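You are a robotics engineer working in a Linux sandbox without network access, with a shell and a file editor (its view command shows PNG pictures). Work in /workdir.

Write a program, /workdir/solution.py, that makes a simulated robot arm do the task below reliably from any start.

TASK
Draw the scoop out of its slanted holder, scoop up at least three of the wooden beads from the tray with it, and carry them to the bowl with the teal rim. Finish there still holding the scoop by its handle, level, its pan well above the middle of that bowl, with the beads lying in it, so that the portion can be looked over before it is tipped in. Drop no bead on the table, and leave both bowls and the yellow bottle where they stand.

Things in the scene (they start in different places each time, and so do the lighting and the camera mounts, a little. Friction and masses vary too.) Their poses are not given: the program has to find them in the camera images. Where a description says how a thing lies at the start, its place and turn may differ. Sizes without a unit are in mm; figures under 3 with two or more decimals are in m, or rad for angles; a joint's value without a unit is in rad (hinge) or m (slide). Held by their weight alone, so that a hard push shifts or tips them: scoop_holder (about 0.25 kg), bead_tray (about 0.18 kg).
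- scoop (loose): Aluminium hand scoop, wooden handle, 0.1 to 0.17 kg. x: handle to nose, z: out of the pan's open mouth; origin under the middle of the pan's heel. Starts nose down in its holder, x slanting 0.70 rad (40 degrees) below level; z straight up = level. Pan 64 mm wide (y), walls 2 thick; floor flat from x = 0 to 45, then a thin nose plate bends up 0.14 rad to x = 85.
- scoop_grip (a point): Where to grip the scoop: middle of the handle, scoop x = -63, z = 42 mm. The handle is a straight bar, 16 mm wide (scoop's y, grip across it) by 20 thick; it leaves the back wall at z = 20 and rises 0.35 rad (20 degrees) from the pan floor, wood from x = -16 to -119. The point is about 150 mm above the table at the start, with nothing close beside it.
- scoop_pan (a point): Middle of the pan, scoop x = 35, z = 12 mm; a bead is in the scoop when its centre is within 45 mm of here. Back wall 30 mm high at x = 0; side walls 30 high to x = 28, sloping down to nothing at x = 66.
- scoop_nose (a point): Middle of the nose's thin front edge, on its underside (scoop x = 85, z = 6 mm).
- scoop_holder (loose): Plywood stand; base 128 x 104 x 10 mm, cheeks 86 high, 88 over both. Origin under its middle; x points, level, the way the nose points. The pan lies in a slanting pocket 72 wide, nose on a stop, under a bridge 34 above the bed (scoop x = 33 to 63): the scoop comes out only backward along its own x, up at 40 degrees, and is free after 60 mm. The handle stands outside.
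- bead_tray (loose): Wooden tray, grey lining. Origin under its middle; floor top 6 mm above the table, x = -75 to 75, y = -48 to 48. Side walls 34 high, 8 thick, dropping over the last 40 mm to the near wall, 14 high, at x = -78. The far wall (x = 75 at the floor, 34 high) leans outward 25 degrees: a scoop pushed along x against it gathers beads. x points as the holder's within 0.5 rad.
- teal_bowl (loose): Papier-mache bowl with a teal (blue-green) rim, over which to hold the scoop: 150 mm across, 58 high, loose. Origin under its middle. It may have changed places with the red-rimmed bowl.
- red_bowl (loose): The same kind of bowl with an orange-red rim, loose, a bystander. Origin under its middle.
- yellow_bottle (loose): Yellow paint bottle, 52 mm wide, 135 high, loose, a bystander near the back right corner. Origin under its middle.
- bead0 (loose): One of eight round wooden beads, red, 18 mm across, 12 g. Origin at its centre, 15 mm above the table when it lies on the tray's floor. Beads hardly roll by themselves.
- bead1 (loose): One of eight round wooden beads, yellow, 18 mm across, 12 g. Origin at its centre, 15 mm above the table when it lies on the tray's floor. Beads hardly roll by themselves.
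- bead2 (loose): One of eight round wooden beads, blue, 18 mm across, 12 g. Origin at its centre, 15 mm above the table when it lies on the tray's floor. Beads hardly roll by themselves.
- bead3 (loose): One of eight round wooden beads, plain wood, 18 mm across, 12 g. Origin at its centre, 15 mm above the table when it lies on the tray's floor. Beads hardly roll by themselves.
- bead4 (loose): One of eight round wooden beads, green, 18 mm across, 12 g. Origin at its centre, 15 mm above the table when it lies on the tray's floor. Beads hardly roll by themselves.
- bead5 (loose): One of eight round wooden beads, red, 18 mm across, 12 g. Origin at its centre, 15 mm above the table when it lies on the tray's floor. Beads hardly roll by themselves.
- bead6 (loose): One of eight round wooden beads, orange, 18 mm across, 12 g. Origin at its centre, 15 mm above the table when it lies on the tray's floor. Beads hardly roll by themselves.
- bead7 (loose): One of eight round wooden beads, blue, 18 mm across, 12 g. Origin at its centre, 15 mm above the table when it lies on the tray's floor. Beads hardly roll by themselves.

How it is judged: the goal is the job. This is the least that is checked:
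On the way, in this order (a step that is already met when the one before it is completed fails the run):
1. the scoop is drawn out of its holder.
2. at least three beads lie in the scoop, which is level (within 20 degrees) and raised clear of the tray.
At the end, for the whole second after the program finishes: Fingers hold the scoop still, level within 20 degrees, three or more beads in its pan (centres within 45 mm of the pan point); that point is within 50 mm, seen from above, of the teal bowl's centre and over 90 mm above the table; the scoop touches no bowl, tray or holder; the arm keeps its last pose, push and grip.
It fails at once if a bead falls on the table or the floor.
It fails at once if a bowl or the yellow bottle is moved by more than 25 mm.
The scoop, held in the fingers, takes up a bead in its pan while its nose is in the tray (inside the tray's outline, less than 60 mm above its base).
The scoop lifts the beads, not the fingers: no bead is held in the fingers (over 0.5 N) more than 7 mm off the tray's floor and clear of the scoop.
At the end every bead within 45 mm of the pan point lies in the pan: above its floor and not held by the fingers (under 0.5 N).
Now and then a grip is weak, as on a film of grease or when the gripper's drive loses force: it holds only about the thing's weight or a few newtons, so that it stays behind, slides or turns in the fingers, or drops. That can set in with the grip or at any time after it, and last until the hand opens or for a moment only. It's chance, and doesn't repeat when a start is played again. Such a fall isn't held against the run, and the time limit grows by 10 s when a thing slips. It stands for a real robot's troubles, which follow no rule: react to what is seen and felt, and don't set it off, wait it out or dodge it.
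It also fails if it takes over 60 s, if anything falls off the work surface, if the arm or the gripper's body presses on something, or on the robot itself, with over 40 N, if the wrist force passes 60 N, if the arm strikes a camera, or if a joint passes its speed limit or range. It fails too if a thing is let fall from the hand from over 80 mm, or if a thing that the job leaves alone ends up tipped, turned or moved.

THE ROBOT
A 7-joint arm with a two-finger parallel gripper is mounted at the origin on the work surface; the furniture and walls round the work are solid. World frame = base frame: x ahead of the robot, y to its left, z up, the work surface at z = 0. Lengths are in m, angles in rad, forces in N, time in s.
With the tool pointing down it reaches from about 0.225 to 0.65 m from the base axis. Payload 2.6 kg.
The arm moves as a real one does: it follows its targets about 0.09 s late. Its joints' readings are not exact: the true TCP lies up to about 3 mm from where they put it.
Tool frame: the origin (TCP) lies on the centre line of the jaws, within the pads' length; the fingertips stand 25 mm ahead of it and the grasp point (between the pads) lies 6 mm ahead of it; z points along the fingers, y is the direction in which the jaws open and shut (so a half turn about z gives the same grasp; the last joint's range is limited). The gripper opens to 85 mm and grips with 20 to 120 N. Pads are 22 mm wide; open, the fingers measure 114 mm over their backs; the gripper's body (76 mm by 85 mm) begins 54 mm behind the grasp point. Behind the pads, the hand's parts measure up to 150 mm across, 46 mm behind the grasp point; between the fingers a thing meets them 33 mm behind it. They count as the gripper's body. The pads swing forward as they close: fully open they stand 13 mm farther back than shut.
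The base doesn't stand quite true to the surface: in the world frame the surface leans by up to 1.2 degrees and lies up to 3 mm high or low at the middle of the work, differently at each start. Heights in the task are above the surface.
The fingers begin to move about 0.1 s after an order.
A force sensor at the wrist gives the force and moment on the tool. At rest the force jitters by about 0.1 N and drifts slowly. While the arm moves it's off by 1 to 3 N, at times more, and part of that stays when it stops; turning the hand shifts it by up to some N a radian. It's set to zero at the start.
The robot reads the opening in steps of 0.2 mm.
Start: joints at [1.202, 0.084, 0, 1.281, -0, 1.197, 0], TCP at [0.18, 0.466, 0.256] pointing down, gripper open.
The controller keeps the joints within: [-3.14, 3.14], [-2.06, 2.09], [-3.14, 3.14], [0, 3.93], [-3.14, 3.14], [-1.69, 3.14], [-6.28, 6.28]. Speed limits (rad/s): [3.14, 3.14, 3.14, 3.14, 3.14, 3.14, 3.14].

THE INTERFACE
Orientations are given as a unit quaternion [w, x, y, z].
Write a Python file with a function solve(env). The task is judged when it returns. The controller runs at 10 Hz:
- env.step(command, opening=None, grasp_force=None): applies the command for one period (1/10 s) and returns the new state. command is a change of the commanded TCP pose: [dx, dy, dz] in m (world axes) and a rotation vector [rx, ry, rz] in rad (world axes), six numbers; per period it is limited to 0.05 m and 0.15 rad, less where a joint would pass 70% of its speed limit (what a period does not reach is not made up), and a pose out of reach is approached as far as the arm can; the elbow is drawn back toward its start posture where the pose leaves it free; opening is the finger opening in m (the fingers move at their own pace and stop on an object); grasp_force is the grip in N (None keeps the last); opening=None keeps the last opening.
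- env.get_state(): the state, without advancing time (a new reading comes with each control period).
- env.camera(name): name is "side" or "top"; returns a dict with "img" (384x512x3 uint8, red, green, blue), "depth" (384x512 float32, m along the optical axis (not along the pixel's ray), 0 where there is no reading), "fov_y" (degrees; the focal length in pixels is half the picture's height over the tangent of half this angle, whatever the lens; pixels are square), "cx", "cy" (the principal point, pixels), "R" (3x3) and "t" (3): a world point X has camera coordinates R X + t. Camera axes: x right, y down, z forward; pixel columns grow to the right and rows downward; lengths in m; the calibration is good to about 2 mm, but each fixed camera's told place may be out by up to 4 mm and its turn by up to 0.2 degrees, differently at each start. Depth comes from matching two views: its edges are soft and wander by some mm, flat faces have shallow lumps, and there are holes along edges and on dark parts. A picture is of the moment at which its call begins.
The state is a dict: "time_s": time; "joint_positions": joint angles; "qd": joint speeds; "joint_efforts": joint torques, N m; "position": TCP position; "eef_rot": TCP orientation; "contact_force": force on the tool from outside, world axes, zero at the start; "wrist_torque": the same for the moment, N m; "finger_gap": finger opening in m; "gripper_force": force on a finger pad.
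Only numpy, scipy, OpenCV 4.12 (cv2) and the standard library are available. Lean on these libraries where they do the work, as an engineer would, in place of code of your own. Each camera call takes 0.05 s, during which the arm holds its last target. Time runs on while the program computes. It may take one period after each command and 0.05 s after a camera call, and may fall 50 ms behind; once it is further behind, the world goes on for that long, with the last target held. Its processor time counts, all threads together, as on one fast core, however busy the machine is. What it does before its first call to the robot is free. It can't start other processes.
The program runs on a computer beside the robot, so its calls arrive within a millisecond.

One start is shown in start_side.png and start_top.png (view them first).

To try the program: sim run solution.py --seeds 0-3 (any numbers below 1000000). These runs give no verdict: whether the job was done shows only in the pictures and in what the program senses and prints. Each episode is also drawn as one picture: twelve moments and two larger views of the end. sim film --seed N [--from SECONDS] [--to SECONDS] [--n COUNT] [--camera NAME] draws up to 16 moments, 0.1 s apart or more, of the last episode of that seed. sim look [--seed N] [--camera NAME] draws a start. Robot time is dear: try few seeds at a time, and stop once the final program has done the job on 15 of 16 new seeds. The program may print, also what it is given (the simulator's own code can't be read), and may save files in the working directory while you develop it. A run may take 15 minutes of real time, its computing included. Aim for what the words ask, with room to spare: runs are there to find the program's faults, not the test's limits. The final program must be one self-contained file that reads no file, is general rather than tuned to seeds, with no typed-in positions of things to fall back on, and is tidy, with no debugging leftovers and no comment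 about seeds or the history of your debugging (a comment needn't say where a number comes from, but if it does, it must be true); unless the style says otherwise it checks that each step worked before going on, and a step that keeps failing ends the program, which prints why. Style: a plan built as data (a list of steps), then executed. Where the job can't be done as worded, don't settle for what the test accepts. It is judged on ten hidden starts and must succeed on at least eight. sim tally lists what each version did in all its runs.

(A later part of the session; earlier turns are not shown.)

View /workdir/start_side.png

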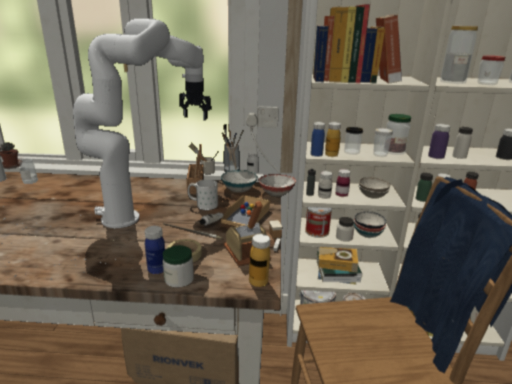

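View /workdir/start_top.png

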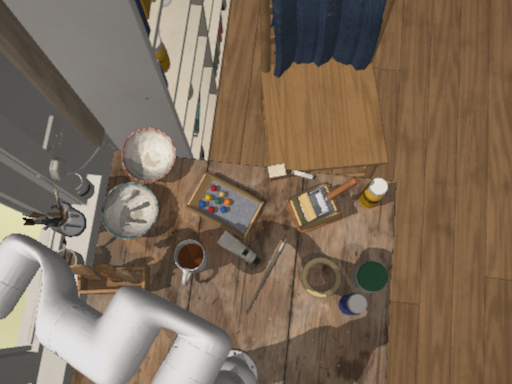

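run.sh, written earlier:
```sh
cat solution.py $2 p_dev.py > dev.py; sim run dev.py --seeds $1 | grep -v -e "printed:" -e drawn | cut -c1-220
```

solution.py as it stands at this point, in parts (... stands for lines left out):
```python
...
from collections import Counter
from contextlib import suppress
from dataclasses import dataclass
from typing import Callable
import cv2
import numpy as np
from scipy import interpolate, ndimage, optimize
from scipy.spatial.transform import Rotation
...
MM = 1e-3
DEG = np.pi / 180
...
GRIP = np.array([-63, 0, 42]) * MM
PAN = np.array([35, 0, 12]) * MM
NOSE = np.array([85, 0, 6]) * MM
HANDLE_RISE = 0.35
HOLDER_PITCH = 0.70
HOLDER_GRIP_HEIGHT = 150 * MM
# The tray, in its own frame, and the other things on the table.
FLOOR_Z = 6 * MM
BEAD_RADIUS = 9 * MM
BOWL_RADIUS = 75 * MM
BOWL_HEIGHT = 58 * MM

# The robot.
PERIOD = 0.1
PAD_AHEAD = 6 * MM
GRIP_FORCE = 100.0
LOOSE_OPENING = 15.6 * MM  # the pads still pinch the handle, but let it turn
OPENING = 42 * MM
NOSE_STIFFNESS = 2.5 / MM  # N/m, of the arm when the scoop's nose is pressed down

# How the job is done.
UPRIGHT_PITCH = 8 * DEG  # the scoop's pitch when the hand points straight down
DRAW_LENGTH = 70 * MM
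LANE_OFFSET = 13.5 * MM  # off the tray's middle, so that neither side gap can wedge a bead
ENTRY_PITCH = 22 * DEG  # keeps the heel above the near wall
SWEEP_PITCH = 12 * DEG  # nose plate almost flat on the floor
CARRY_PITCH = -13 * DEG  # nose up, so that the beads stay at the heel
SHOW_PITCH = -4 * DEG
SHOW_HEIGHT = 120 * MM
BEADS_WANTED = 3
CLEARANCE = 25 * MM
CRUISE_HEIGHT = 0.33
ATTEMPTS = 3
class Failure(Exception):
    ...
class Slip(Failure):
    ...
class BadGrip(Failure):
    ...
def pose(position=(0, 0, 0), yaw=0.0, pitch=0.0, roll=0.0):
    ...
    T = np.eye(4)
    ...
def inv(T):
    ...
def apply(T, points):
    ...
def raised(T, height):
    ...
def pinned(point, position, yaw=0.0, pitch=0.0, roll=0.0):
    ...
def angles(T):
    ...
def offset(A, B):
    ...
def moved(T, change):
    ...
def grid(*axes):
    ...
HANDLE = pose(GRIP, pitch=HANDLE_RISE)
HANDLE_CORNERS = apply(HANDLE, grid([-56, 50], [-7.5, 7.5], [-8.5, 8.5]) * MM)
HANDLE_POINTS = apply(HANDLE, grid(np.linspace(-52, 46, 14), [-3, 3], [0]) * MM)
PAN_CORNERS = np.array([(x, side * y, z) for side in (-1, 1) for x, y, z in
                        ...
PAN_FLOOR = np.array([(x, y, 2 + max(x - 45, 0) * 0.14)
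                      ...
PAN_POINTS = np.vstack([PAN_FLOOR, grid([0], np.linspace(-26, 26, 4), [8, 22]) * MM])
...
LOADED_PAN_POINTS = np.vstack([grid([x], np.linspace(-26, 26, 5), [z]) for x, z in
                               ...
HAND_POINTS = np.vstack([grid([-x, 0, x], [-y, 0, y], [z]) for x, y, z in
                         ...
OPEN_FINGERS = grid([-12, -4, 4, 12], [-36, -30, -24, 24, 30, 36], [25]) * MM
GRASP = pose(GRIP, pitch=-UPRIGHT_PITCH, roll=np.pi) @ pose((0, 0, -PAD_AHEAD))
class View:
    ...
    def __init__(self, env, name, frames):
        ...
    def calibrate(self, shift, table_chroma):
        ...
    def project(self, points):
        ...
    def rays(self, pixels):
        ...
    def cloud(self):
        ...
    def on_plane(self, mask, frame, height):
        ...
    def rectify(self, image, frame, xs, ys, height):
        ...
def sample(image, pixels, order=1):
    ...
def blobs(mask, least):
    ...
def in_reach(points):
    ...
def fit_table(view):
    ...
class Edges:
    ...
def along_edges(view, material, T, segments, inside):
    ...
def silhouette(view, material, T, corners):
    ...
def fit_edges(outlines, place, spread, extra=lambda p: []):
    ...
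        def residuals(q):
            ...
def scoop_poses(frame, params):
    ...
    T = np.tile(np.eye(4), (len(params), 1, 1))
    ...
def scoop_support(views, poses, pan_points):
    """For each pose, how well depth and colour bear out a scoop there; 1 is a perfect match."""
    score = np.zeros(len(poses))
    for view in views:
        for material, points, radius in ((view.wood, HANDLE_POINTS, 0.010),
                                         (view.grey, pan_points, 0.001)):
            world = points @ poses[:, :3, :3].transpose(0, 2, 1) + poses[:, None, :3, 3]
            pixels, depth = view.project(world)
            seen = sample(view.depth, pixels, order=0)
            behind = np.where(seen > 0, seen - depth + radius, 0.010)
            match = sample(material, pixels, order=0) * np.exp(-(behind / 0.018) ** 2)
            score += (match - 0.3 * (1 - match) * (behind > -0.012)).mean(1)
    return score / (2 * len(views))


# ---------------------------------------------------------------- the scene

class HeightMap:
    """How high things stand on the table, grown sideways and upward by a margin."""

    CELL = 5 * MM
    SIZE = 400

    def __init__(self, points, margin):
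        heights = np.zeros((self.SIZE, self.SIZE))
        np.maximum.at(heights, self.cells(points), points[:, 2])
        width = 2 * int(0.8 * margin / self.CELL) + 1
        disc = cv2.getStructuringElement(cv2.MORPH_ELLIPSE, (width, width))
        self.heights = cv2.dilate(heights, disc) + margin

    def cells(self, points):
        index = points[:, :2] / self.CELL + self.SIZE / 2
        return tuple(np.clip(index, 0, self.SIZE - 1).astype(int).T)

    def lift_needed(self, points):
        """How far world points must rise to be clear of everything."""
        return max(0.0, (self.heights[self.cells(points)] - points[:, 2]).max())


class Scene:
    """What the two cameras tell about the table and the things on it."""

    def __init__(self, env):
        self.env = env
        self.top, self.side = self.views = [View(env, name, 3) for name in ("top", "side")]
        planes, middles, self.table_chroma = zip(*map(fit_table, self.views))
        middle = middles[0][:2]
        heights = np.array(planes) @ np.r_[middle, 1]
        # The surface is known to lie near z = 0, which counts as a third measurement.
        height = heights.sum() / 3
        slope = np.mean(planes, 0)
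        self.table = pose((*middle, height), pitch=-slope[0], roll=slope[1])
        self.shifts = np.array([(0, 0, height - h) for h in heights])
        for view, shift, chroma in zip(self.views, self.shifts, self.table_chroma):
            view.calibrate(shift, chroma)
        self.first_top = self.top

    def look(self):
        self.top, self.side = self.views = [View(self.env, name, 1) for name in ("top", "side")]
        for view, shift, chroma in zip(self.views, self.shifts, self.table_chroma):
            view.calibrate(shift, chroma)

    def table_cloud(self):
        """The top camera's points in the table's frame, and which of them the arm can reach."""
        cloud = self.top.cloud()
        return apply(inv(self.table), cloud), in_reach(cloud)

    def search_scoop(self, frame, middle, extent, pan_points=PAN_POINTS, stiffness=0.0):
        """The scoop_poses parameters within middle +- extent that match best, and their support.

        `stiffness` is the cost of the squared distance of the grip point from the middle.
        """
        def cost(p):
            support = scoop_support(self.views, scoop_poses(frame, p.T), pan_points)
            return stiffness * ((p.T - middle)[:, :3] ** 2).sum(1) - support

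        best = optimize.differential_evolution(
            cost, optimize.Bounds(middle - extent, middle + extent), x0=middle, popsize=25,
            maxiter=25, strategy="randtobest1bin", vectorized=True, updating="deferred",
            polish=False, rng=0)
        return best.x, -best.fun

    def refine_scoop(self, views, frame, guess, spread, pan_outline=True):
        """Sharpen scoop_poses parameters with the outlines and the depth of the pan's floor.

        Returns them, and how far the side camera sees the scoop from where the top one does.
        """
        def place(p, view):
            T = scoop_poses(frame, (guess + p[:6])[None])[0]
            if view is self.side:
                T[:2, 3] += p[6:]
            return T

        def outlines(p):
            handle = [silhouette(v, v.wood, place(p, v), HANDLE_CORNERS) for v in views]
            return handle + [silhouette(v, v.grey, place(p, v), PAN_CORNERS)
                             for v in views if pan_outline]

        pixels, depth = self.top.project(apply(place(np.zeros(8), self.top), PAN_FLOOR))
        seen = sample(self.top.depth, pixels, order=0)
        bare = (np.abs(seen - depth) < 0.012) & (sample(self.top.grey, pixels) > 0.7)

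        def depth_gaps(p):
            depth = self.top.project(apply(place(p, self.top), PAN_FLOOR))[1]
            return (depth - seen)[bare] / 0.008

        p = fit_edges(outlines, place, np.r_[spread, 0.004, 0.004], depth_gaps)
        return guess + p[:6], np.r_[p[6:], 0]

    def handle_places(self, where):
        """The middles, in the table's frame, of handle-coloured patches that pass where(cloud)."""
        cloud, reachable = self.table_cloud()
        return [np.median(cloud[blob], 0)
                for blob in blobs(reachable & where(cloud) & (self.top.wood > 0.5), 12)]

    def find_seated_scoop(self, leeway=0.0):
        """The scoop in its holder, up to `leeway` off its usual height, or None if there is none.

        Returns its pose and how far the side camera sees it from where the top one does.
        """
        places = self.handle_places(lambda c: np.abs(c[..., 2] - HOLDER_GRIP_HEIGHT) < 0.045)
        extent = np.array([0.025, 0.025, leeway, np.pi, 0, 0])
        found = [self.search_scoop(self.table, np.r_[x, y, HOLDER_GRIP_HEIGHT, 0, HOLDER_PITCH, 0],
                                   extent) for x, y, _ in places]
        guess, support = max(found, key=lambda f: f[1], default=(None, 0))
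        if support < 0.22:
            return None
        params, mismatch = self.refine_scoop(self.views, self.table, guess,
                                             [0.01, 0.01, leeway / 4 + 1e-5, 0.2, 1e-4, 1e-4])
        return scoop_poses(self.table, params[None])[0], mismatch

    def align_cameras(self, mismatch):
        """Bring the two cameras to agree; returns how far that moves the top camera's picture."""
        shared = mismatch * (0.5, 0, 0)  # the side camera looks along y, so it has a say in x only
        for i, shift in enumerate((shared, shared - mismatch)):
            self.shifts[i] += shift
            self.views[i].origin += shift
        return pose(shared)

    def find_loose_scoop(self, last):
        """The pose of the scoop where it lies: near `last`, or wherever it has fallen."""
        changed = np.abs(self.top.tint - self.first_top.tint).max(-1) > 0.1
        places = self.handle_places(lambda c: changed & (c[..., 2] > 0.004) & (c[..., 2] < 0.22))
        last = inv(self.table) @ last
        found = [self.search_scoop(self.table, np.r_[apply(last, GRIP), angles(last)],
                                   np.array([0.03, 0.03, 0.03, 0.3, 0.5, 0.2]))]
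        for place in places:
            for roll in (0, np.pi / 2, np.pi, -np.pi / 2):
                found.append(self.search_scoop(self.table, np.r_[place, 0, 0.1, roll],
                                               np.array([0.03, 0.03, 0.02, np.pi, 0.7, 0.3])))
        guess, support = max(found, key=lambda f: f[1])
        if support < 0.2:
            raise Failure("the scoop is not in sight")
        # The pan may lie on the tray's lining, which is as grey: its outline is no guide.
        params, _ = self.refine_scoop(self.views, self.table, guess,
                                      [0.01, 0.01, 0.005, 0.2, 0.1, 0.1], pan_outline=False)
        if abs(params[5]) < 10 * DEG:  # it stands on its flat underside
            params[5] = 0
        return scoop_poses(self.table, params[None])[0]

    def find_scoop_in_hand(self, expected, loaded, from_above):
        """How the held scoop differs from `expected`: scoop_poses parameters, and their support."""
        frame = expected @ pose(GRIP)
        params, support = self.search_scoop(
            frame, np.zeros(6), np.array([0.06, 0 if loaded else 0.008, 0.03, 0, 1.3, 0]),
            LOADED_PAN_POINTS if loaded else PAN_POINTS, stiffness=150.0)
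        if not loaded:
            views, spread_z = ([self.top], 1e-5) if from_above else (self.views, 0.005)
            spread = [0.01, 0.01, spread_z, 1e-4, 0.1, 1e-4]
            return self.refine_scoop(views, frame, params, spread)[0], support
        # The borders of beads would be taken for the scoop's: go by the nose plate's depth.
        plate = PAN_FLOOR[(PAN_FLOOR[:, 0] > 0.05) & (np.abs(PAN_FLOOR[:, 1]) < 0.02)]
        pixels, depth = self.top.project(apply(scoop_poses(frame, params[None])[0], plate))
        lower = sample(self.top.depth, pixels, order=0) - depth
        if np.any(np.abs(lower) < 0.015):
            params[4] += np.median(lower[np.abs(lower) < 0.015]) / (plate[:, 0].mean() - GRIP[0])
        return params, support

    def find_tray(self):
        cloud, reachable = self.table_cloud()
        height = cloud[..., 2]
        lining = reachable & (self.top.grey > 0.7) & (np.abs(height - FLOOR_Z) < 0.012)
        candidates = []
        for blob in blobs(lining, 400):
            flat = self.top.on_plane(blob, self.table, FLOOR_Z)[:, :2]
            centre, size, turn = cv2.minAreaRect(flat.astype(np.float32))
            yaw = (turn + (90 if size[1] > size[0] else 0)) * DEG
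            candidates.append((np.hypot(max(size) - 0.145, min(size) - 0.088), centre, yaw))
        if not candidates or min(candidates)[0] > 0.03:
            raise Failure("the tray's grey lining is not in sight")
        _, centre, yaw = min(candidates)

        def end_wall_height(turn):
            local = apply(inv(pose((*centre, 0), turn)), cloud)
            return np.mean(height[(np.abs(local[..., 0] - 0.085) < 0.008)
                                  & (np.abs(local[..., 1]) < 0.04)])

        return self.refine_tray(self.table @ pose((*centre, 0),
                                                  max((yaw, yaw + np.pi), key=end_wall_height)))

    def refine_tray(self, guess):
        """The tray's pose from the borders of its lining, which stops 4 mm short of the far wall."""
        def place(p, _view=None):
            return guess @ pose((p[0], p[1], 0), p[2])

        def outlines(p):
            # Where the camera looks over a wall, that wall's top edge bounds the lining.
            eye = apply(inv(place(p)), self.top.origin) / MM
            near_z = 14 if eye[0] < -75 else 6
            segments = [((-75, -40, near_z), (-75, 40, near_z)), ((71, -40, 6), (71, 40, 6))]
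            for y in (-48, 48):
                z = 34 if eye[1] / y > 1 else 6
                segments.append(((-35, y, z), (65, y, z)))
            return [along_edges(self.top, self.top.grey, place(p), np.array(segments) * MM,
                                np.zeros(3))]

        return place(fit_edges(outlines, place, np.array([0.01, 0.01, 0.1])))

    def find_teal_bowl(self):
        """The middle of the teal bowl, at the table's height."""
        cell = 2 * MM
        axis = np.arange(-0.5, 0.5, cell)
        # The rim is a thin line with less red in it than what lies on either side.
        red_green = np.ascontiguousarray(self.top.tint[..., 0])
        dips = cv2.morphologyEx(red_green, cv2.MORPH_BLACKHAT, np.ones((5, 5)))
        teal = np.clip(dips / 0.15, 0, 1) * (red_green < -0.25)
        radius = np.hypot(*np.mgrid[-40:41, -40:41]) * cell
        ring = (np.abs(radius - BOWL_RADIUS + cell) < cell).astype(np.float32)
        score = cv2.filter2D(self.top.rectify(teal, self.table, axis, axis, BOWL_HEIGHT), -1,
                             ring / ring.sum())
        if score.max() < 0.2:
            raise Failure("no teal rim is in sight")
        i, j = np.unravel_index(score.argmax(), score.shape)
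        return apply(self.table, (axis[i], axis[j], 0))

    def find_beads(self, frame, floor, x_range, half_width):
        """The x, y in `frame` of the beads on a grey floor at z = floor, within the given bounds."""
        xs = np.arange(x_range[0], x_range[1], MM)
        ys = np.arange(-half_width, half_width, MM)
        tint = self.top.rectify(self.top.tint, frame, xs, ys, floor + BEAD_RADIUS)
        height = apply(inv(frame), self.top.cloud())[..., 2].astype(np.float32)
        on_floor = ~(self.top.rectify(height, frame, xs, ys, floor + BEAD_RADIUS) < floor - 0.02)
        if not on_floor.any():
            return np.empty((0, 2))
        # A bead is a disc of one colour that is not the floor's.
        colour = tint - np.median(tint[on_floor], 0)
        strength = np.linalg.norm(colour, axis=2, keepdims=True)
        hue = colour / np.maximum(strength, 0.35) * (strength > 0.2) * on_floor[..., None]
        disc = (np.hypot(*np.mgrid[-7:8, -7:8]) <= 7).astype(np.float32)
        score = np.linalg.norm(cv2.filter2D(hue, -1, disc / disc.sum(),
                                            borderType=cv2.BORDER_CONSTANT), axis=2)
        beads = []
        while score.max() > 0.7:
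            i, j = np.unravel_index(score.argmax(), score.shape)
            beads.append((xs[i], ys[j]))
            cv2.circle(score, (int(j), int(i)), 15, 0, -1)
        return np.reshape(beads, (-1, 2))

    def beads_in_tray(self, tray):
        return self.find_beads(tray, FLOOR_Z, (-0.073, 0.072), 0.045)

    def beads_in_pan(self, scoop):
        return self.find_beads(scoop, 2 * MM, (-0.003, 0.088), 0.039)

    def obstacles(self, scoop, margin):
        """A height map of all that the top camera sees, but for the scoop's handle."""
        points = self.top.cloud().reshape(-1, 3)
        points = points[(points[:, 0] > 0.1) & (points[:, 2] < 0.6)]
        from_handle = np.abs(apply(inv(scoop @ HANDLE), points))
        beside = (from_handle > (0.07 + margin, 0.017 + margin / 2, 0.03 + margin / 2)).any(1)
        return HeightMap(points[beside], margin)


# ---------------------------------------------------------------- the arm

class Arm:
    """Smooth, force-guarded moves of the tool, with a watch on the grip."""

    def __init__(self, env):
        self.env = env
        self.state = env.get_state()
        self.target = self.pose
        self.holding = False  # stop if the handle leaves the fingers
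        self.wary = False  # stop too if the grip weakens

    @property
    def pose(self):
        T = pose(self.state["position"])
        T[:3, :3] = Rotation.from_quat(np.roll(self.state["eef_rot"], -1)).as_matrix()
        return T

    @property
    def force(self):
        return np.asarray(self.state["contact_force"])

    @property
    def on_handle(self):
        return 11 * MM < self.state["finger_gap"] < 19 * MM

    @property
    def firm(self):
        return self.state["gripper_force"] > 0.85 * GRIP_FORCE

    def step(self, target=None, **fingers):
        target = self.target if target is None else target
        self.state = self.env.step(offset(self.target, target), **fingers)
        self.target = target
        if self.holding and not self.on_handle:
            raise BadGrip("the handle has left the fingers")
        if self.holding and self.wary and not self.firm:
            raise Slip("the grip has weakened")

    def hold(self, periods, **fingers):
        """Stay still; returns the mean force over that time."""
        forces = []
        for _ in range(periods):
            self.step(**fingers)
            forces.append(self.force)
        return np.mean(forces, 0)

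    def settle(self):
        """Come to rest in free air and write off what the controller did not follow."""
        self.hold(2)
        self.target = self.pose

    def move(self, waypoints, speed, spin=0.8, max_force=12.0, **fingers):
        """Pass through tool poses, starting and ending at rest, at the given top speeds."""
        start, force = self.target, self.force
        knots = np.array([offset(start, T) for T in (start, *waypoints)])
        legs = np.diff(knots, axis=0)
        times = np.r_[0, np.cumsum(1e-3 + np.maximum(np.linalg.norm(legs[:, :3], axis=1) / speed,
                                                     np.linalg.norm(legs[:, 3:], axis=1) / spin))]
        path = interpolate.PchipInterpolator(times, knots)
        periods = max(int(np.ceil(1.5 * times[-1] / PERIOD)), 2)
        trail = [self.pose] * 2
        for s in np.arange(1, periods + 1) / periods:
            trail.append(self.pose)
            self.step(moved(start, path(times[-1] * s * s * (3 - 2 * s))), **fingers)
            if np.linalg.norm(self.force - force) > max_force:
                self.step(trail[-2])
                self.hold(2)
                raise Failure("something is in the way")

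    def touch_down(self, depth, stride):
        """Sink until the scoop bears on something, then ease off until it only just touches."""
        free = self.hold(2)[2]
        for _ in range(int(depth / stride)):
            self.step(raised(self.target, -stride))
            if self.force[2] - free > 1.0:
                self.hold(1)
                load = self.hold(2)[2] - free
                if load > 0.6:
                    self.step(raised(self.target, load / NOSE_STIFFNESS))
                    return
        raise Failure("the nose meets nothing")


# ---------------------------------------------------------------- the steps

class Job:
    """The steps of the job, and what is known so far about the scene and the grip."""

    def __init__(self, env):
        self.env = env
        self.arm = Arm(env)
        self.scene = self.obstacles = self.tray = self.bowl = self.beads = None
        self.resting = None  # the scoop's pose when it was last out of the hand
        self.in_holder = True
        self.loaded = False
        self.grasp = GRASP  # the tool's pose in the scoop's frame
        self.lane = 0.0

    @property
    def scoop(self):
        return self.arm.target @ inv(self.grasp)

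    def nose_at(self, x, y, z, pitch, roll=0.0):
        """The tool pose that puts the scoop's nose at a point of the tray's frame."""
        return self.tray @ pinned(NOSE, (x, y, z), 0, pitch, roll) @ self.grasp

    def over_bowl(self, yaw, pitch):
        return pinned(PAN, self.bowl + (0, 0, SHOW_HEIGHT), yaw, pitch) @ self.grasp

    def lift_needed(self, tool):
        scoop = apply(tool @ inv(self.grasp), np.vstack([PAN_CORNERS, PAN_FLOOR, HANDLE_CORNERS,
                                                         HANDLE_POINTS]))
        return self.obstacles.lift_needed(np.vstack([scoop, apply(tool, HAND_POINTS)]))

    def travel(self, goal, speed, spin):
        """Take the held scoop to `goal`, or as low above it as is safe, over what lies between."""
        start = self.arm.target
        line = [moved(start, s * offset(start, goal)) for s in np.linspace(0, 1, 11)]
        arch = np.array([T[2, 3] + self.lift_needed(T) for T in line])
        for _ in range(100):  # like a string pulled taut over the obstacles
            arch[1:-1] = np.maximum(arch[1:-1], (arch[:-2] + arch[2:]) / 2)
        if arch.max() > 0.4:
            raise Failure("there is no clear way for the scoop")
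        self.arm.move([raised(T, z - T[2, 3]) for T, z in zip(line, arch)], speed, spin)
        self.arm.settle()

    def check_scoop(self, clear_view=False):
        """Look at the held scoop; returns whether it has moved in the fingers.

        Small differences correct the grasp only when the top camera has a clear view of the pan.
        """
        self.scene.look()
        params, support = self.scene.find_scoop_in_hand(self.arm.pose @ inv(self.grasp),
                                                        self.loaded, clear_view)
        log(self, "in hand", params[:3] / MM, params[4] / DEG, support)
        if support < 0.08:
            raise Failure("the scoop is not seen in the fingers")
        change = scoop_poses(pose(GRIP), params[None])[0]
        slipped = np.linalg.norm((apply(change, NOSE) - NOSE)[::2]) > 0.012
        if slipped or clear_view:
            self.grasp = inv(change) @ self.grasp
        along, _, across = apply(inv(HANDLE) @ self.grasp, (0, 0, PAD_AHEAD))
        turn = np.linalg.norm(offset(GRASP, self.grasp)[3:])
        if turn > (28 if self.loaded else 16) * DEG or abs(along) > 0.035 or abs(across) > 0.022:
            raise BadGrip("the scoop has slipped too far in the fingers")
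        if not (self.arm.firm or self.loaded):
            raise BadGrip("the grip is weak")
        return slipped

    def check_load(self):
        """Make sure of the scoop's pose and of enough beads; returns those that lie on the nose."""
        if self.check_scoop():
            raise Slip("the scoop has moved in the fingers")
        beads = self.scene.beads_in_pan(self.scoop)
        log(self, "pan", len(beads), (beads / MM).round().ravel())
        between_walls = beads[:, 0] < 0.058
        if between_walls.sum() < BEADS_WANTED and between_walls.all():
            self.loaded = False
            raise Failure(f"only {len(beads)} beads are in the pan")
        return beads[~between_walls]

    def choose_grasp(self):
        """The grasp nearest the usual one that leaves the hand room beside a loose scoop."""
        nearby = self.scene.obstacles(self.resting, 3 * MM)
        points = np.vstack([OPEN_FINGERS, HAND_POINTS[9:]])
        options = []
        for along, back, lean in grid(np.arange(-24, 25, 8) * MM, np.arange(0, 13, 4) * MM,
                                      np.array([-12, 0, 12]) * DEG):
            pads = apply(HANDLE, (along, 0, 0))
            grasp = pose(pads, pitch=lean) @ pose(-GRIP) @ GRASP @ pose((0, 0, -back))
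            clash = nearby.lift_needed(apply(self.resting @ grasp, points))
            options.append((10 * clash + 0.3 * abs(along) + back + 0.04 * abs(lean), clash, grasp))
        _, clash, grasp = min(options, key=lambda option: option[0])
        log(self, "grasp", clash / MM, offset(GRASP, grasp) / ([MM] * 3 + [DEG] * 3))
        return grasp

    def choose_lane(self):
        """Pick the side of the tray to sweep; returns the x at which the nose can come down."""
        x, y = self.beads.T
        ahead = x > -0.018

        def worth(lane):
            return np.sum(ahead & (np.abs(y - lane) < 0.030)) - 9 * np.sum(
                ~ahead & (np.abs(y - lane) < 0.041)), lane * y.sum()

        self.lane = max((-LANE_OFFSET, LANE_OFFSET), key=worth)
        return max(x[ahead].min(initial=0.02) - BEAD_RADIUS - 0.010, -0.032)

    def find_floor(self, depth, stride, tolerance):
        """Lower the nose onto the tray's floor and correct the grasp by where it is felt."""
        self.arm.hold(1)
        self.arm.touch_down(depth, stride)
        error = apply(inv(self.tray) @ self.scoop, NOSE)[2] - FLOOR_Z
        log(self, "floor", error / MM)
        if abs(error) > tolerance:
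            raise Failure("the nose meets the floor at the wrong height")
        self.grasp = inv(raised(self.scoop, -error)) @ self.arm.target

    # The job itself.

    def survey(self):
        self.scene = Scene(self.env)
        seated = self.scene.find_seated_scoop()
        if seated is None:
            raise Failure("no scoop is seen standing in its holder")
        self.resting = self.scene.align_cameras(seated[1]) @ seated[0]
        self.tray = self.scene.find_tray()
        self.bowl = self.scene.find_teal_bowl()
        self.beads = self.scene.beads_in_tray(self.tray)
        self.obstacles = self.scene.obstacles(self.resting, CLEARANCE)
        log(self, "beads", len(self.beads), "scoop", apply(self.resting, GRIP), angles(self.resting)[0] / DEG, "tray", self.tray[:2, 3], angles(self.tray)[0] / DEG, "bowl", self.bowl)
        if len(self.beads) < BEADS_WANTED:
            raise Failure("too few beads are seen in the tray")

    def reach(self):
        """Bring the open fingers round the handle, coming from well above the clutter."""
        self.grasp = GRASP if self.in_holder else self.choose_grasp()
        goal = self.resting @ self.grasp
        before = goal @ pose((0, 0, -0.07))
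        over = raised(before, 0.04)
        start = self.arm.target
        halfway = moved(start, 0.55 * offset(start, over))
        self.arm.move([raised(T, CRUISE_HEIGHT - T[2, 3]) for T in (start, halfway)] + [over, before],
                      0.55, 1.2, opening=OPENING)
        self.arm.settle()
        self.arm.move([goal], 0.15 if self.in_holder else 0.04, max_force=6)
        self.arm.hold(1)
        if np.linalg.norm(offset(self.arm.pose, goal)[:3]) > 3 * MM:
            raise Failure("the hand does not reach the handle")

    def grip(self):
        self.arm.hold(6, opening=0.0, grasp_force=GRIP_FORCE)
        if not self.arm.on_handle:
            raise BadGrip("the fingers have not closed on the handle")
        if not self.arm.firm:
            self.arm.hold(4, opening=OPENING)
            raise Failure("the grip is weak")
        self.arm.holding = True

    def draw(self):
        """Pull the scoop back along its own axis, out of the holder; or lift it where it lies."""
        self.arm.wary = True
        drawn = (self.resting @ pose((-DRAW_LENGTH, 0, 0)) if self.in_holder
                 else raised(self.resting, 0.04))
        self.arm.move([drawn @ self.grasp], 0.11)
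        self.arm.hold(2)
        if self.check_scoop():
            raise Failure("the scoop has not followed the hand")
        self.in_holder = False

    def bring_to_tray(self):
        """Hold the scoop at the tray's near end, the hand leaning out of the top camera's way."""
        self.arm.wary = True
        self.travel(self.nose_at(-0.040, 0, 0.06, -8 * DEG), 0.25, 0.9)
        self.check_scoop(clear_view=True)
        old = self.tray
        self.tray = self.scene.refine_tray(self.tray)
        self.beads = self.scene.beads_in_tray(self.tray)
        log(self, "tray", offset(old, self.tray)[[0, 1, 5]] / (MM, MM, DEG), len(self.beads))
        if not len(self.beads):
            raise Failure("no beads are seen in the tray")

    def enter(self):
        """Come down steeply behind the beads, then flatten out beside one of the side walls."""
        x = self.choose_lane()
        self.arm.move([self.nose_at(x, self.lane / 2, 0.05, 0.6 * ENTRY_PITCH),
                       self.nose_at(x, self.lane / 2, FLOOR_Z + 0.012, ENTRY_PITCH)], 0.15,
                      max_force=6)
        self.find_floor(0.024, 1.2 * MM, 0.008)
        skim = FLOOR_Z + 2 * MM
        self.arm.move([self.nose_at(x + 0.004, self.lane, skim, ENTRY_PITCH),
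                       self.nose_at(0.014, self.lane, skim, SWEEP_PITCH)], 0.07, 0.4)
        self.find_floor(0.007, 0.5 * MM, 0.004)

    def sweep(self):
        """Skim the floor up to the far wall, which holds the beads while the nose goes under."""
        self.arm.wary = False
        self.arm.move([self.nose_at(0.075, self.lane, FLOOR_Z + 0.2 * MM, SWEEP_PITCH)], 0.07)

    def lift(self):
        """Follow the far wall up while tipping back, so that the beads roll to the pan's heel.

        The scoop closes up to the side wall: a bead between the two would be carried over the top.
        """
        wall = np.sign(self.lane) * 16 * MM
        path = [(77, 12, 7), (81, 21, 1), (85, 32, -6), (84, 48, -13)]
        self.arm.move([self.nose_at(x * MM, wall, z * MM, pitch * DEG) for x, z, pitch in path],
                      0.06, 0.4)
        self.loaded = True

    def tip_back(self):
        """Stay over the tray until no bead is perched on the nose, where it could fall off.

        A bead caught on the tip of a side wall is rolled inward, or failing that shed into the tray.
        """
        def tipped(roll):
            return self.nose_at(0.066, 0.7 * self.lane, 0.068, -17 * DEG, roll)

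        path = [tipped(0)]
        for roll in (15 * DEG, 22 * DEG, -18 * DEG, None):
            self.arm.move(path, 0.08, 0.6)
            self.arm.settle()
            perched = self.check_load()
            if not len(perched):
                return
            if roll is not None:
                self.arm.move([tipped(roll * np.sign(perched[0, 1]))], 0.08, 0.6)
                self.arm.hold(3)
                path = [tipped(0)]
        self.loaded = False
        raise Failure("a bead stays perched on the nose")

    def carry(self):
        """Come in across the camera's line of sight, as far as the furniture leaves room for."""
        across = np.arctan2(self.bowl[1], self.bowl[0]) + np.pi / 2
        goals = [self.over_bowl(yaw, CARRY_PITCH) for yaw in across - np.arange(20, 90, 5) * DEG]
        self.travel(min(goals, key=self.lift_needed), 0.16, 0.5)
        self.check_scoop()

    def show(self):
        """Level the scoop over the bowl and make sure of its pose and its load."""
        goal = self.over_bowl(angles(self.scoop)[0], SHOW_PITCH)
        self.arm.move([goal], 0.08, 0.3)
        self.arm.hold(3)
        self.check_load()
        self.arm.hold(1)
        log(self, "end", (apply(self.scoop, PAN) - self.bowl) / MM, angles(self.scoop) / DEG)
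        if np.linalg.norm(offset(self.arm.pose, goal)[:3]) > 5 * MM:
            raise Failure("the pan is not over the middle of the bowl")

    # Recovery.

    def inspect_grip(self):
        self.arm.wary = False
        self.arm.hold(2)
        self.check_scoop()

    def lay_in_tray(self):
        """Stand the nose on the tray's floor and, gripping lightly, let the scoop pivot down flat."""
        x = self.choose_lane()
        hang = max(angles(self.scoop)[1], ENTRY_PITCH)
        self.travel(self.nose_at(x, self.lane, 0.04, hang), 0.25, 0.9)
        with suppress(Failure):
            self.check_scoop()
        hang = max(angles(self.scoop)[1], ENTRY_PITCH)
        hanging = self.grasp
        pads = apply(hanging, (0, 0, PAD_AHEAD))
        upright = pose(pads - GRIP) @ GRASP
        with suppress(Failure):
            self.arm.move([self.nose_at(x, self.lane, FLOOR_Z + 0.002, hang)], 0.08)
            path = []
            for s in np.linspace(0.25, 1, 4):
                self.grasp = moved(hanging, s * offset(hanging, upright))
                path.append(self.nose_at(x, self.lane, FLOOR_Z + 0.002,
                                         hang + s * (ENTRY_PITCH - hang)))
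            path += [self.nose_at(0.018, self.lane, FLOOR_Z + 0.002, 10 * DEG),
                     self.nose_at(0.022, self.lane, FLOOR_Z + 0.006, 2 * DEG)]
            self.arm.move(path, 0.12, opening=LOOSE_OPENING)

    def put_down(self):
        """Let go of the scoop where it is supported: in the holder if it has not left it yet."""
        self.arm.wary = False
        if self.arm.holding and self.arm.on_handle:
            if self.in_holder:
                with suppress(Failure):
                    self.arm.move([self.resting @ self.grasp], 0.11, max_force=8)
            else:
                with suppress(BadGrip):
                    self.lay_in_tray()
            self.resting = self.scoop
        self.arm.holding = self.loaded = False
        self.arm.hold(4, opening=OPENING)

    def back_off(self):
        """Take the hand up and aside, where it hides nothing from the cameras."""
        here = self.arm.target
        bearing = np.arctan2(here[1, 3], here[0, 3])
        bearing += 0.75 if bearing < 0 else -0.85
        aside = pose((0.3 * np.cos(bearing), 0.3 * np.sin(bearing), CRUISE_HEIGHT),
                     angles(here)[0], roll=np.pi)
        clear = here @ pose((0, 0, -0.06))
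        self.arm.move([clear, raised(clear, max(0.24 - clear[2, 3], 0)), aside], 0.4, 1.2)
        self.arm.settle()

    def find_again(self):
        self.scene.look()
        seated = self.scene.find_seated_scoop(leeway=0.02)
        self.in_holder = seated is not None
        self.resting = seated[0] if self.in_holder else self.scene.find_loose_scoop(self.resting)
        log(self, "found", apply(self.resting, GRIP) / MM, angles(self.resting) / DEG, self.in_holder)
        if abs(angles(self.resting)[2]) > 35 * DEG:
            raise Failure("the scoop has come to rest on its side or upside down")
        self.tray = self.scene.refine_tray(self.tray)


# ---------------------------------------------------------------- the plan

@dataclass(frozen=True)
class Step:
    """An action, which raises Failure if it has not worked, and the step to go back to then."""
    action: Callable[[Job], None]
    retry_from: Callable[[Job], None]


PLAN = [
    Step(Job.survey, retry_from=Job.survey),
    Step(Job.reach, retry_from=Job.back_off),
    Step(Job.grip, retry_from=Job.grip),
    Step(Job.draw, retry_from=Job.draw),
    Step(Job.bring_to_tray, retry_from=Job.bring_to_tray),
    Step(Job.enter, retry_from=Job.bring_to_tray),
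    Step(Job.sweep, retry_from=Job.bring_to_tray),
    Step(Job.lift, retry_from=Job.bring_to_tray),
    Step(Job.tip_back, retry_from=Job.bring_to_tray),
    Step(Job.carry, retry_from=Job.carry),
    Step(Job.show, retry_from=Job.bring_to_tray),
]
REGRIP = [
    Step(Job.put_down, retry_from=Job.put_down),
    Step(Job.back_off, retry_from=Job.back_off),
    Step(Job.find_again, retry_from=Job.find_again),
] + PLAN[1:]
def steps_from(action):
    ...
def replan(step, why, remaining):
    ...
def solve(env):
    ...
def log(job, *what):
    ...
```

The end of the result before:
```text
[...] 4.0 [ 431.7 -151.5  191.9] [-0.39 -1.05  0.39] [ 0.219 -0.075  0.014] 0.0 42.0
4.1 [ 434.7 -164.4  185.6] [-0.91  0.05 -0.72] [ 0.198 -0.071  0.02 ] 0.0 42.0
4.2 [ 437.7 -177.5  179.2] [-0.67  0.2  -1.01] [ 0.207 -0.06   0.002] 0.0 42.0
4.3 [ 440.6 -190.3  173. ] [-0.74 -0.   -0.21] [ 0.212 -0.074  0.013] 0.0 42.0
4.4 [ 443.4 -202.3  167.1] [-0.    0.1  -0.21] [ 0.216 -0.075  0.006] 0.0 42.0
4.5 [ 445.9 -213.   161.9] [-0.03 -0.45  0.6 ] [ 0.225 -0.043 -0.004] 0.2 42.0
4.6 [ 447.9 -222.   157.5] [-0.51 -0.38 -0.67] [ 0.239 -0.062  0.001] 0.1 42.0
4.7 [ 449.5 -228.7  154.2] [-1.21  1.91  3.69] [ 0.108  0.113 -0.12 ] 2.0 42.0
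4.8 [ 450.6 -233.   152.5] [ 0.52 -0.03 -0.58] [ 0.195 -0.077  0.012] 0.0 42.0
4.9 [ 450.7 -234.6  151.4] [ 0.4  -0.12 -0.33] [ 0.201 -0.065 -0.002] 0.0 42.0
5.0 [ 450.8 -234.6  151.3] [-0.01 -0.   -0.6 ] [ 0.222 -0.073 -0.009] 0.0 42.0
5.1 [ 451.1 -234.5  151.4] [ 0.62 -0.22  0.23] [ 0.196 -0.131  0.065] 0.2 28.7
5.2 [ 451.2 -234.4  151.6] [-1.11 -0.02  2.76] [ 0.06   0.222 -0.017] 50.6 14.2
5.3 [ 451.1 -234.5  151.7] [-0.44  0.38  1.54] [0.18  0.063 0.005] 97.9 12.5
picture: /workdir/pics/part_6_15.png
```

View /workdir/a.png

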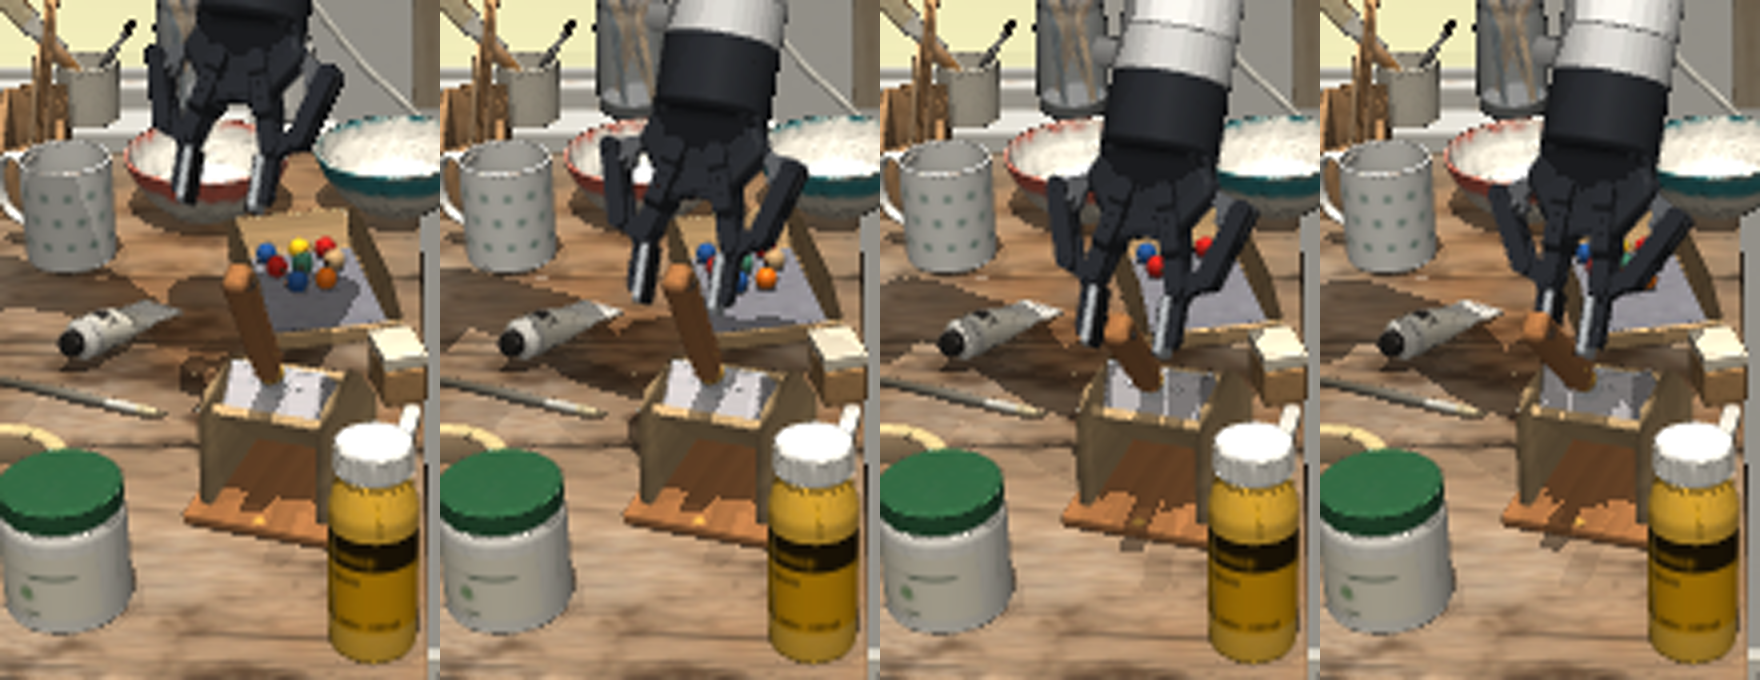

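```bash
cd /workdir; python3 - <<'E'
s=open('solution.py').read()
def rep(a,b):
    global s
    assert s.count(a)==1,(s.count(a),a); s=s.replace(a,b)
rep("\nOPENING = 42 * MM","\nOPENING = 56 * MM\nNARROW_OPENING = 42 * MM  # for a scoop that lies among other things")
rep("PERIOD = 0.1\n","PERIOD = 0.1\nMAX_SHIFT, MAX_TURN = 0.05, 0.15  # per period\n")
rep('''        target = self.target if target is None else target
        self.state = self.env.step(offset(self.target, target), **fingers)
        self.target = target
''','''        change = np.zeros(6) if target is None else offset(self.target, target)
        change /= max(1, np.linalg.norm(change[:3]) / MAX_SHIFT, np.linalg.norm(change[3:]) / MAX_TURN)
        self.state = self.env.step(change, **fingers)
        self.target = moved(self.target, change)
''')
rep('''    def settle(self):
        """Come to rest in free air and write off what the controller did not follow."""
        self.hold(2)
        self.target = self.pose
''','''    def settle(self):
        """Come to rest in free air, and make up what the controller did not follow."""
        goal = self.target
        for _ in range(ATTEMPTS):
            self.hold(2)
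            self.target = self.pose
            error = offset(self.target, goal)
            if np.linalg.norm(error[:3]) < 2 * MM and np.linalg.norm(error[3:]) < 1 * DEG:
                return
            self.move([goal], 0.15)
        raise Failure("the arm does not get there")
''')
rep("0.55, 1.2, opening=OPENING)","0.45, 1.2, opening=OPENING if self.in_holder else NARROW_OPENING)")
rep('''        if not self.arm.on_handle:
            raise BadGrip("the fingers have not closed on the handle")
        if not self.arm.firm:
            self.arm.hold(4, opening=OPENING)
''','''        if not self.arm.on_handle or self.arm.state["finger_gap"] < 13.3 * MM:
            raise BadGrip("the pads have not closed squarely on the handle")
        if not self.arm.firm:
            self.arm.hold(4, opening=NARROW_OPENING)
''')
rep("        self.arm.holding = True\n","        self.arm.holding = True\n        self.first_grasp = self.grasp\n")
rep('''        self.loaded = False
        self.grasp = GRASP  # the tool's pose in the scoop's frame
''','''        self.load = 0  # how many beads are thought to be in the pan
        self.grasp = GRASP  # the tool's pose in the scoop's frame
        self.first_grasp = GRASP  # the same, when the fingers closed
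''')
rep("self.loaded, clear_view)","self.load > 0, clear_view)")
rep('''        slipped = np.linalg.norm((apply(change, NOSE) - NOSE)[::2]) > 0.012
        if slipped or clear_view:
''','''        ahead, _, up = apply(change, NOSE) - NOSE
        slipped = np.hypot(ahead / 0.015, up / 0.012) > 1
        if slipped or (clear_view and not self.load):
''')
a=s.index("        along, _, across = apply"); b=s.index("        return slipped")
s=s[:a]+'''        slip = offset(self.first_grasp, self.grasp)
        slide, turn = np.linalg.norm(slip[:3]), np.linalg.norm(slip[3:])
        if self.load >= BEADS_WANTED:  # a new grip would cost the beads: put up with more
            if turn > 28 * DEG:
                raise BadGrip("the scoop has turned too far to be held level")
        elif turn > 16 * DEG or slide > 0.020:
            raise BadGrip("the scoop has slipped too far in the fingers")
        elif not self.arm.firm:
            raise BadGrip("the grip is weak")
'''+s[b:]
rep('''        between_walls = beads[:, 0] < 0.058
        if between_walls.sum() < BEADS_WANTED and between_walls.all():
            self.loaded = False
            raise Failure(f"only {len(beads)} beads are in the pan")
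        return beads[~between_walls]
''','''        self.load = len(beads)
        perched = beads[beads[:, 0] > 0.058]
        if self.load < BEADS_WANTED and not len(perched):
            raise Failure(f"only {self.load} beads are in the pan")
        return perched
''')
rep("        self.loaded = True\n","        self.load = BEADS_WANTED\n")
rep('''        self.loaded = False
        raise Failure("a bead stays''','''        raise Failure("a bead stays''')
rep("        self.arm.holding = self.loaded = False\n        self.arm.hold(4, opening=OPENING)","        self.arm.holding, self.load = False, 0\n        self.arm.hold(4, opening=NARROW_OPENING)")
rep('''0.16, 0.5)
        self.check_scoop()
''','''0.16, 0.5)
        self.check_load()
''')
rep('''        """Level the scoop over the bowl and make sure of its pose and its load."""
        goal = self.over_bowl(angles(self.scoop)[0], SHOW_PITCH)
        self.arm.move([goal], 0.08, 0.3)
        self.arm.hold(3)
        self.check_load()
        self.arm.hold(1)
''','''        """Level the scoop over the bowl and make sure that it has stayed put in the fingers."""
        self.arm.move([self.over_bowl(angles(self.scoop)[0], SHOW_PITCH)], 0.08, 0.3)
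        self.arm.settle()
        if self.check_scoop():
            raise Failure("the scoop has moved in the fingers")
        self.arm.hold(1)
''')
rep('''        if np.linalg.norm(offset(self.arm.pose, goal)[:3]) > 5 * MM:
            raise Failure("the pan is not over the middle of the bowl")
''','')
rep('''    Step(Job.carry, retry_from=Job.carry),
    Step(Job.show, retry_from=Job.bring_to_tray),''','''    Step(Job.carry, retry_from=Job.bring_to_tray),
    Step(Job.show, retry_from=Job.carry),''')
rep('''        return self.find_beads(scoop, 2 * MM, (-0.003, 0.088), 0.039)
''','''        beads = self.find_beads(scoop, 2 * MM, (-0.003, 0.088), 0.039)
        half_width = 0.0345 - 0.6 * np.maximum(beads[:, 0] - 0.070, 0)  # the nose's corners are cut
        return beads[np.abs(beads[:, 1]) < half_width]
''')
rep("0.7 * self.lane, 0.068,","0.7 * self.lane, 0.074,")
rep('''        self.in_holder = seated is not None
        self.resting = seated[0] if self.in_holder else self.scene.find_loose_scoop(self.resting)
''','''        self.resting = seated[0] if seated else self.scene.find_loose_scoop(self.resting)
        self.in_holder = np.linalg.norm(apply(self.resting, PAN) - self.pocket) < 0.035
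''')
rep('''@ seated[0]
''','''@ seated[0]
        self.pocket = apply(self.resting, PAN)
''')
rep("        self.in_holder = True\n","        self.pocket = None  # where its pan lies in the holder\n        self.in_holder = True\n")
open('solution.py','w').write(s)
E
bash run.sh 15,20-26
```

```text
seed 15: ran (23.57 s, 1.37 s of it while the program computed)
  peaks (forces smoothed over 0.04 s; joint_speed as a share of its limit): {'wrist_N': 4.14, 'joint_speed': 0.33}
      0.0 beads 8 scoop [ 0.45 -0.24  0.15] 73.57 tray [0.47 0.1 ] 103.93 bowl [0.53 0.29 0.01]
      6.8 in hand [ 0.06  4.44 -2.05] 1.12 0.29
      9.2 in hand [ 2.48  0.86 -1.12] 0.93 0.4
      9.2 tray [-0.07 -0.1  -0.04] 8
     12.6 floor -1.49
     14.7 floor 0.31
     18.5 in hand [ 0.17  0.   -3.31] 0.68 0.4
     18.5 pan 5 [ 27.  -9.  11. -19.  12.   1.  27.  10.  11.  21.]
     20.9 in hand [ 1.66  0.   -0.21] 0.56 0.32
     20.9 pan 5 [ 26.  -7.  10. -17.  11.   1.  26.  11.  10.  21.]
     22.1 in hand [-3.15  0.    0.46] 0.95 0.31
     22.3 end [ 2.0000e-02 -7.0000e-02  1.2002e+02] [ 9.364e+01 -3.990e+00 -1.000e-02]
    The scoop holds the beads level over the teal bowl.
    log 5876
seed 20: ran (23.51 s, 1.31 s of it while the program computed)
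  peaks (forces smoothed over 0.04 s; joint_speed as a share of its limit): {'wrist_N': 2.67, 'joint_speed': 0.44}
      0.0 beads 8 scoop [ 0.46 -0.29  0.16] 110.32 tray [0.45 0.06] 105.23 bowl [0.54 0.28 0.  ]
      6.8 in hand [ 0.45  1.86 -1.23] 0.4 0.23
      9.1 in hand [-0.62  1.65  2.71] 0.44 0.37
      9.1 tray [ 0.12 -0.51 -0.06] 8
     12.0 floor 2.84
     14.3 floor -0.76
     18.1 in hand [-2.4   0.    1.04] 0.71 0.41
     18.1 pan 4 [ 18. -21.  24.   4.   9.  -5.  30.  20.]
     20.9 in hand [1.   0.   1.34] 0.81 0.35
     20.9 pan 4 [ 17. -20.  25.   4.   9.  -5.  29.  19.]
     22.0 in hand [1.27 0.   0.2 ] -0.05 0.3
     22.2 end [-2.0000e-02 -1.0000e-02  1.2006e+02] [ 9.752e+01 -3.990e+00 -1.000e-02]
    The scoop holds the beads level over the teal bowl.
    log 14878
seed 21: ran (23.53 s, 1.13 s of it while the program computed)
  peaks (forces smoothed over 0.04 s; joint_speed as a share of its limit): {'wrist_N': 4.5, 'joint_speed': 0.37}
      0.0 beads 8 scoop [ 0.42 -0.24  0.15] 77.84 tray [0.44 0.08] 87.15 bowl [0.38 0.33 0.  ]
      6.5 in hand [ 2.05  3.51 -4.24] 1.21 0.36
      8.8 in hand [ 0.54  1.28 -2.27] 1.1 0.36
      8.8 tray [-0.06 -0.29 -0.09] 8
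     12.1 floor -1.46
     14.2 floor 0.27
     18.0 in hand [-0.42  0.   -3.16] -1.01 0.33
     18.0 pan 4 [ 36. -11.  20. -20.  13.  17.  12.  -3.]
     20.8 in hand [-0.43  0.   -0.89] 1.67 0.29
     20.8 pan 4 [ 29.  -4.  19. -21.  11.  14.  11.  -4.]
     22.0 in hand [-7.17  0.   -1.62] 0.49 0.3
     22.2 end [-1.0000e-02 -5.0000e-02  1.2003e+02] [ 1.1092e+02 -3.9900e+00 -1.0000e-02]
    The scoop holds the beads level over the teal bowl.
    log 8668
seed 22: ran (23.29 s, 1.19 s of it while the program computed)
  peaks (forces smoothed over 0.04 s; joint_speed as a share of its limit): {'wrist_N': 2.77, 'joint_speed': 0.41}
      0.0 beads 8 scoop [ 0.46 -0.26  0.15] 101.5 tray [0.43 0.1 ] 83.28 bowl [0.38 0.31 0.  ]
      6.6 in hand [ 0.73  3.82 -2.74] 0.58 0.31
      9.1 in hand [-1.9   1.24 -1.34] -0.61 0.35
      9.1 tray [0.05 0.19 0.07] 8
     12.2 floor 2.7
     14.4 floor -0.26
     18.2 in hand [1.79 0.   3.79] 1.35 0.36
     18.2 pan 5 [ 29.  -4.  10.  17.  10.  -3.   9. -22.  28.  19.]
     20.6 in hand [0.14 0.   4.78] 3.61 0.3
     20.6 pan 5 [ 28.  -5.  11.  17.  11.  -2.  10. -22.  29.  19.]
     21.8 in hand [0.68 0.   2.96] 1.86 0.27
     22.0 end [-2.0000e-02 -1.0000e-01  1.1999e+02] [108.68  -3.99  -0.  ]
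    The scoop holds the beads level over the teal bowl.
    log 25319
seed 23: ran (23.16 s, 0.76 s of it while the program computed)
  peaks (forces smoothed over 0.04 s; joint_speed as a share of its limit): {'wrist_N': 3.7, 'joint_speed': 0.32}
      0.0 beads 8 scoop [ 0.4  -0.25  0.16] 55.14 tray [0.47 0.08] 99.54 bowl [0.38 0.28 0.  ]
      6.2 in hand [ 1.48  1.33 -2.87] 0.55 0.22
      8.9 in hand [0.98 1.64 6.4 ] 1.59 0.43
      8.9 tray [ 0.06 -0.59 -0.17] 8
     11.7 floor 3.15
     14.0 floor -0.66
     17.8 in hand [-0.58  0.   -2.04] -0.97 0.39
     17.8 pan 5 [  9. -21.  24.  11.  10.   1.  26. -10.   9.  19.]
     20.4 in hand [-2.22  0.   -1.81] 0.62 0.31
     20.4 pan 5 [  9. -22.  24.  10.  10.   1.  24. -11.  10.  19.]
     21.6 in hand [-0.67  0.   -2.81] 1.29 0.33
     21.9 end [-0.0000e+00 -7.0000e-02  1.1999e+02] [106.35  -3.99   0.  ]
    The scoop holds the beads level over the teal bowl.
    log 61384
seed 24: ran (24.17 s, 0.97 s of it while the program computed)
  peaks (forces smoothed over 0.04 s; joint_speed as a share of its limit): {'wrist_N': 4.99, 'joint_speed': 0.43}
      0.0 beads 8 scoop [ 0.42 -0.32  0.14] 90.15 tray [0.45 0.05] 62.16 bowl [0.37 0.31 0.  ]
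      6.7 in hand [-0.86  4.71 -2.31] 1.09 0.34
      9.2 in hand [-6.42  5.77 -7.34] -0.47 0.43
      9.2 tray [0.78 1.32 0.21] 8
     12.3 floor 0.95
     14.6 floor -0.09
     18.4 in hand [ 0.68  0.   -2.25] 0.39 0.46
     18.4 pan 5 [ 29.   5.  11.   7.  11. -13.  28. -16.  21.  21.]
     21.4 in hand [-0.08  0.    3.48] 2.0 0.21
     21.4 pan 5 [ 34.  -1.  17.   2.  16. -18.  33. -27.  26.  15.]
     22.6 in hand [-0.41  0.    4.02] 1.08 0.22
     22.9 end [-4.0000e-02 -3.0000e-02  1.2003e+02] [ 1.1002e+02 -3.9900e+00 -1.0000e-02]
    The scoop holds the beads level over the teal bowl.
    log 58392
seed 25: ran (23.84 s, 0.94 s of it while the program computed)
  peaks (forces smoothed over 0.04 s; joint_speed as a share of its limit): {'wrist_N': 4.6, 'joint_speed': 0.34}
      0.0 beads 8 scoop [ 0.41 -0.32  0.15] 77.57 tray [0.42 0.06] 99.98 bowl [ 0.53  0.29 -0.  ]
      6.7 in hand [ 0.7   4.03 -1.29] 1.1 0.21
      9.2 in hand [-0.64  2.73  2.76] 1.71 0.35
      9.2 tray [ 0.13 -0.62 -0.07] 8
     12.2 floor 0.97
     14.6 floor -0.52
     18.4 in hand [ 0.29  0.   -2.31] -0.49 0.28
     18.4 pan 5 [ 38. -12.  22. -20.  26.   3.  12.  -8.  26.  20.]
     21.1 in hand [-1.02  0.   -2.14] -0.88 0.28
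     21.1 pan 5 [ 37. -11.  24.   4.  21. -18.  11.  -6.  25.  21.]
     22.3 in hand [-2.21  0.    0.76] 1.59 0.23
     22.5 end [ 0.0000e+00 -2.0000e-02  1.2006e+02] [ 9.378e+01 -3.990e+00 -1.000e-02]
    The scoop holds the beads level over the teal bowl.
    log 2420
seed 26: ran (23.37 s, 0.97 s of it while the program computed)
  peaks (forces smoothed over 0.04 s; joint_speed as a share of its limit): {'wrist_N': 5.59, 'joint_speed': 0.38}
      0.0 beads 8 scoop [ 0.42 -0.25  0.15] 92.38 tray [0.44 0.03] 68.16 bowl [ 0.53  0.28 -0.  ]
      6.5 in hand [ 1.26  5.57 -4.05] 1.84 0.31
      8.8 in hand [-2.64  4.58 -2.59] -1.0 0.43
      8.8 tray [-0.16 -0.27 -0.12] 8
     11.7 floor 3.52
     13.8 floor 0.32
     17.6 in hand [-1.97  0.    1.65] 1.8 0.43
     17.6 pan 5 [ 23. -20.  25.   0.   9. -10.  21.  20.   9.   9.]
     20.7 in hand [ 3.4   0.   -1.65] -0.57 0.31
     20.7 pan 5 [ 25. -22.  27.  -3.  10. -11.  21.  18.  10.   7.]
     21.9 in hand [-1.71  0.    5.53] 4.5 0.31
     22.1 end [-6.0000e-02  5.0000e-02  1.2009e+02] [ 9.811e+01 -3.990e+00 -1.000e-02]
    The scoop holds the beads level over the teal bowl.
    log 62575
8 run
```

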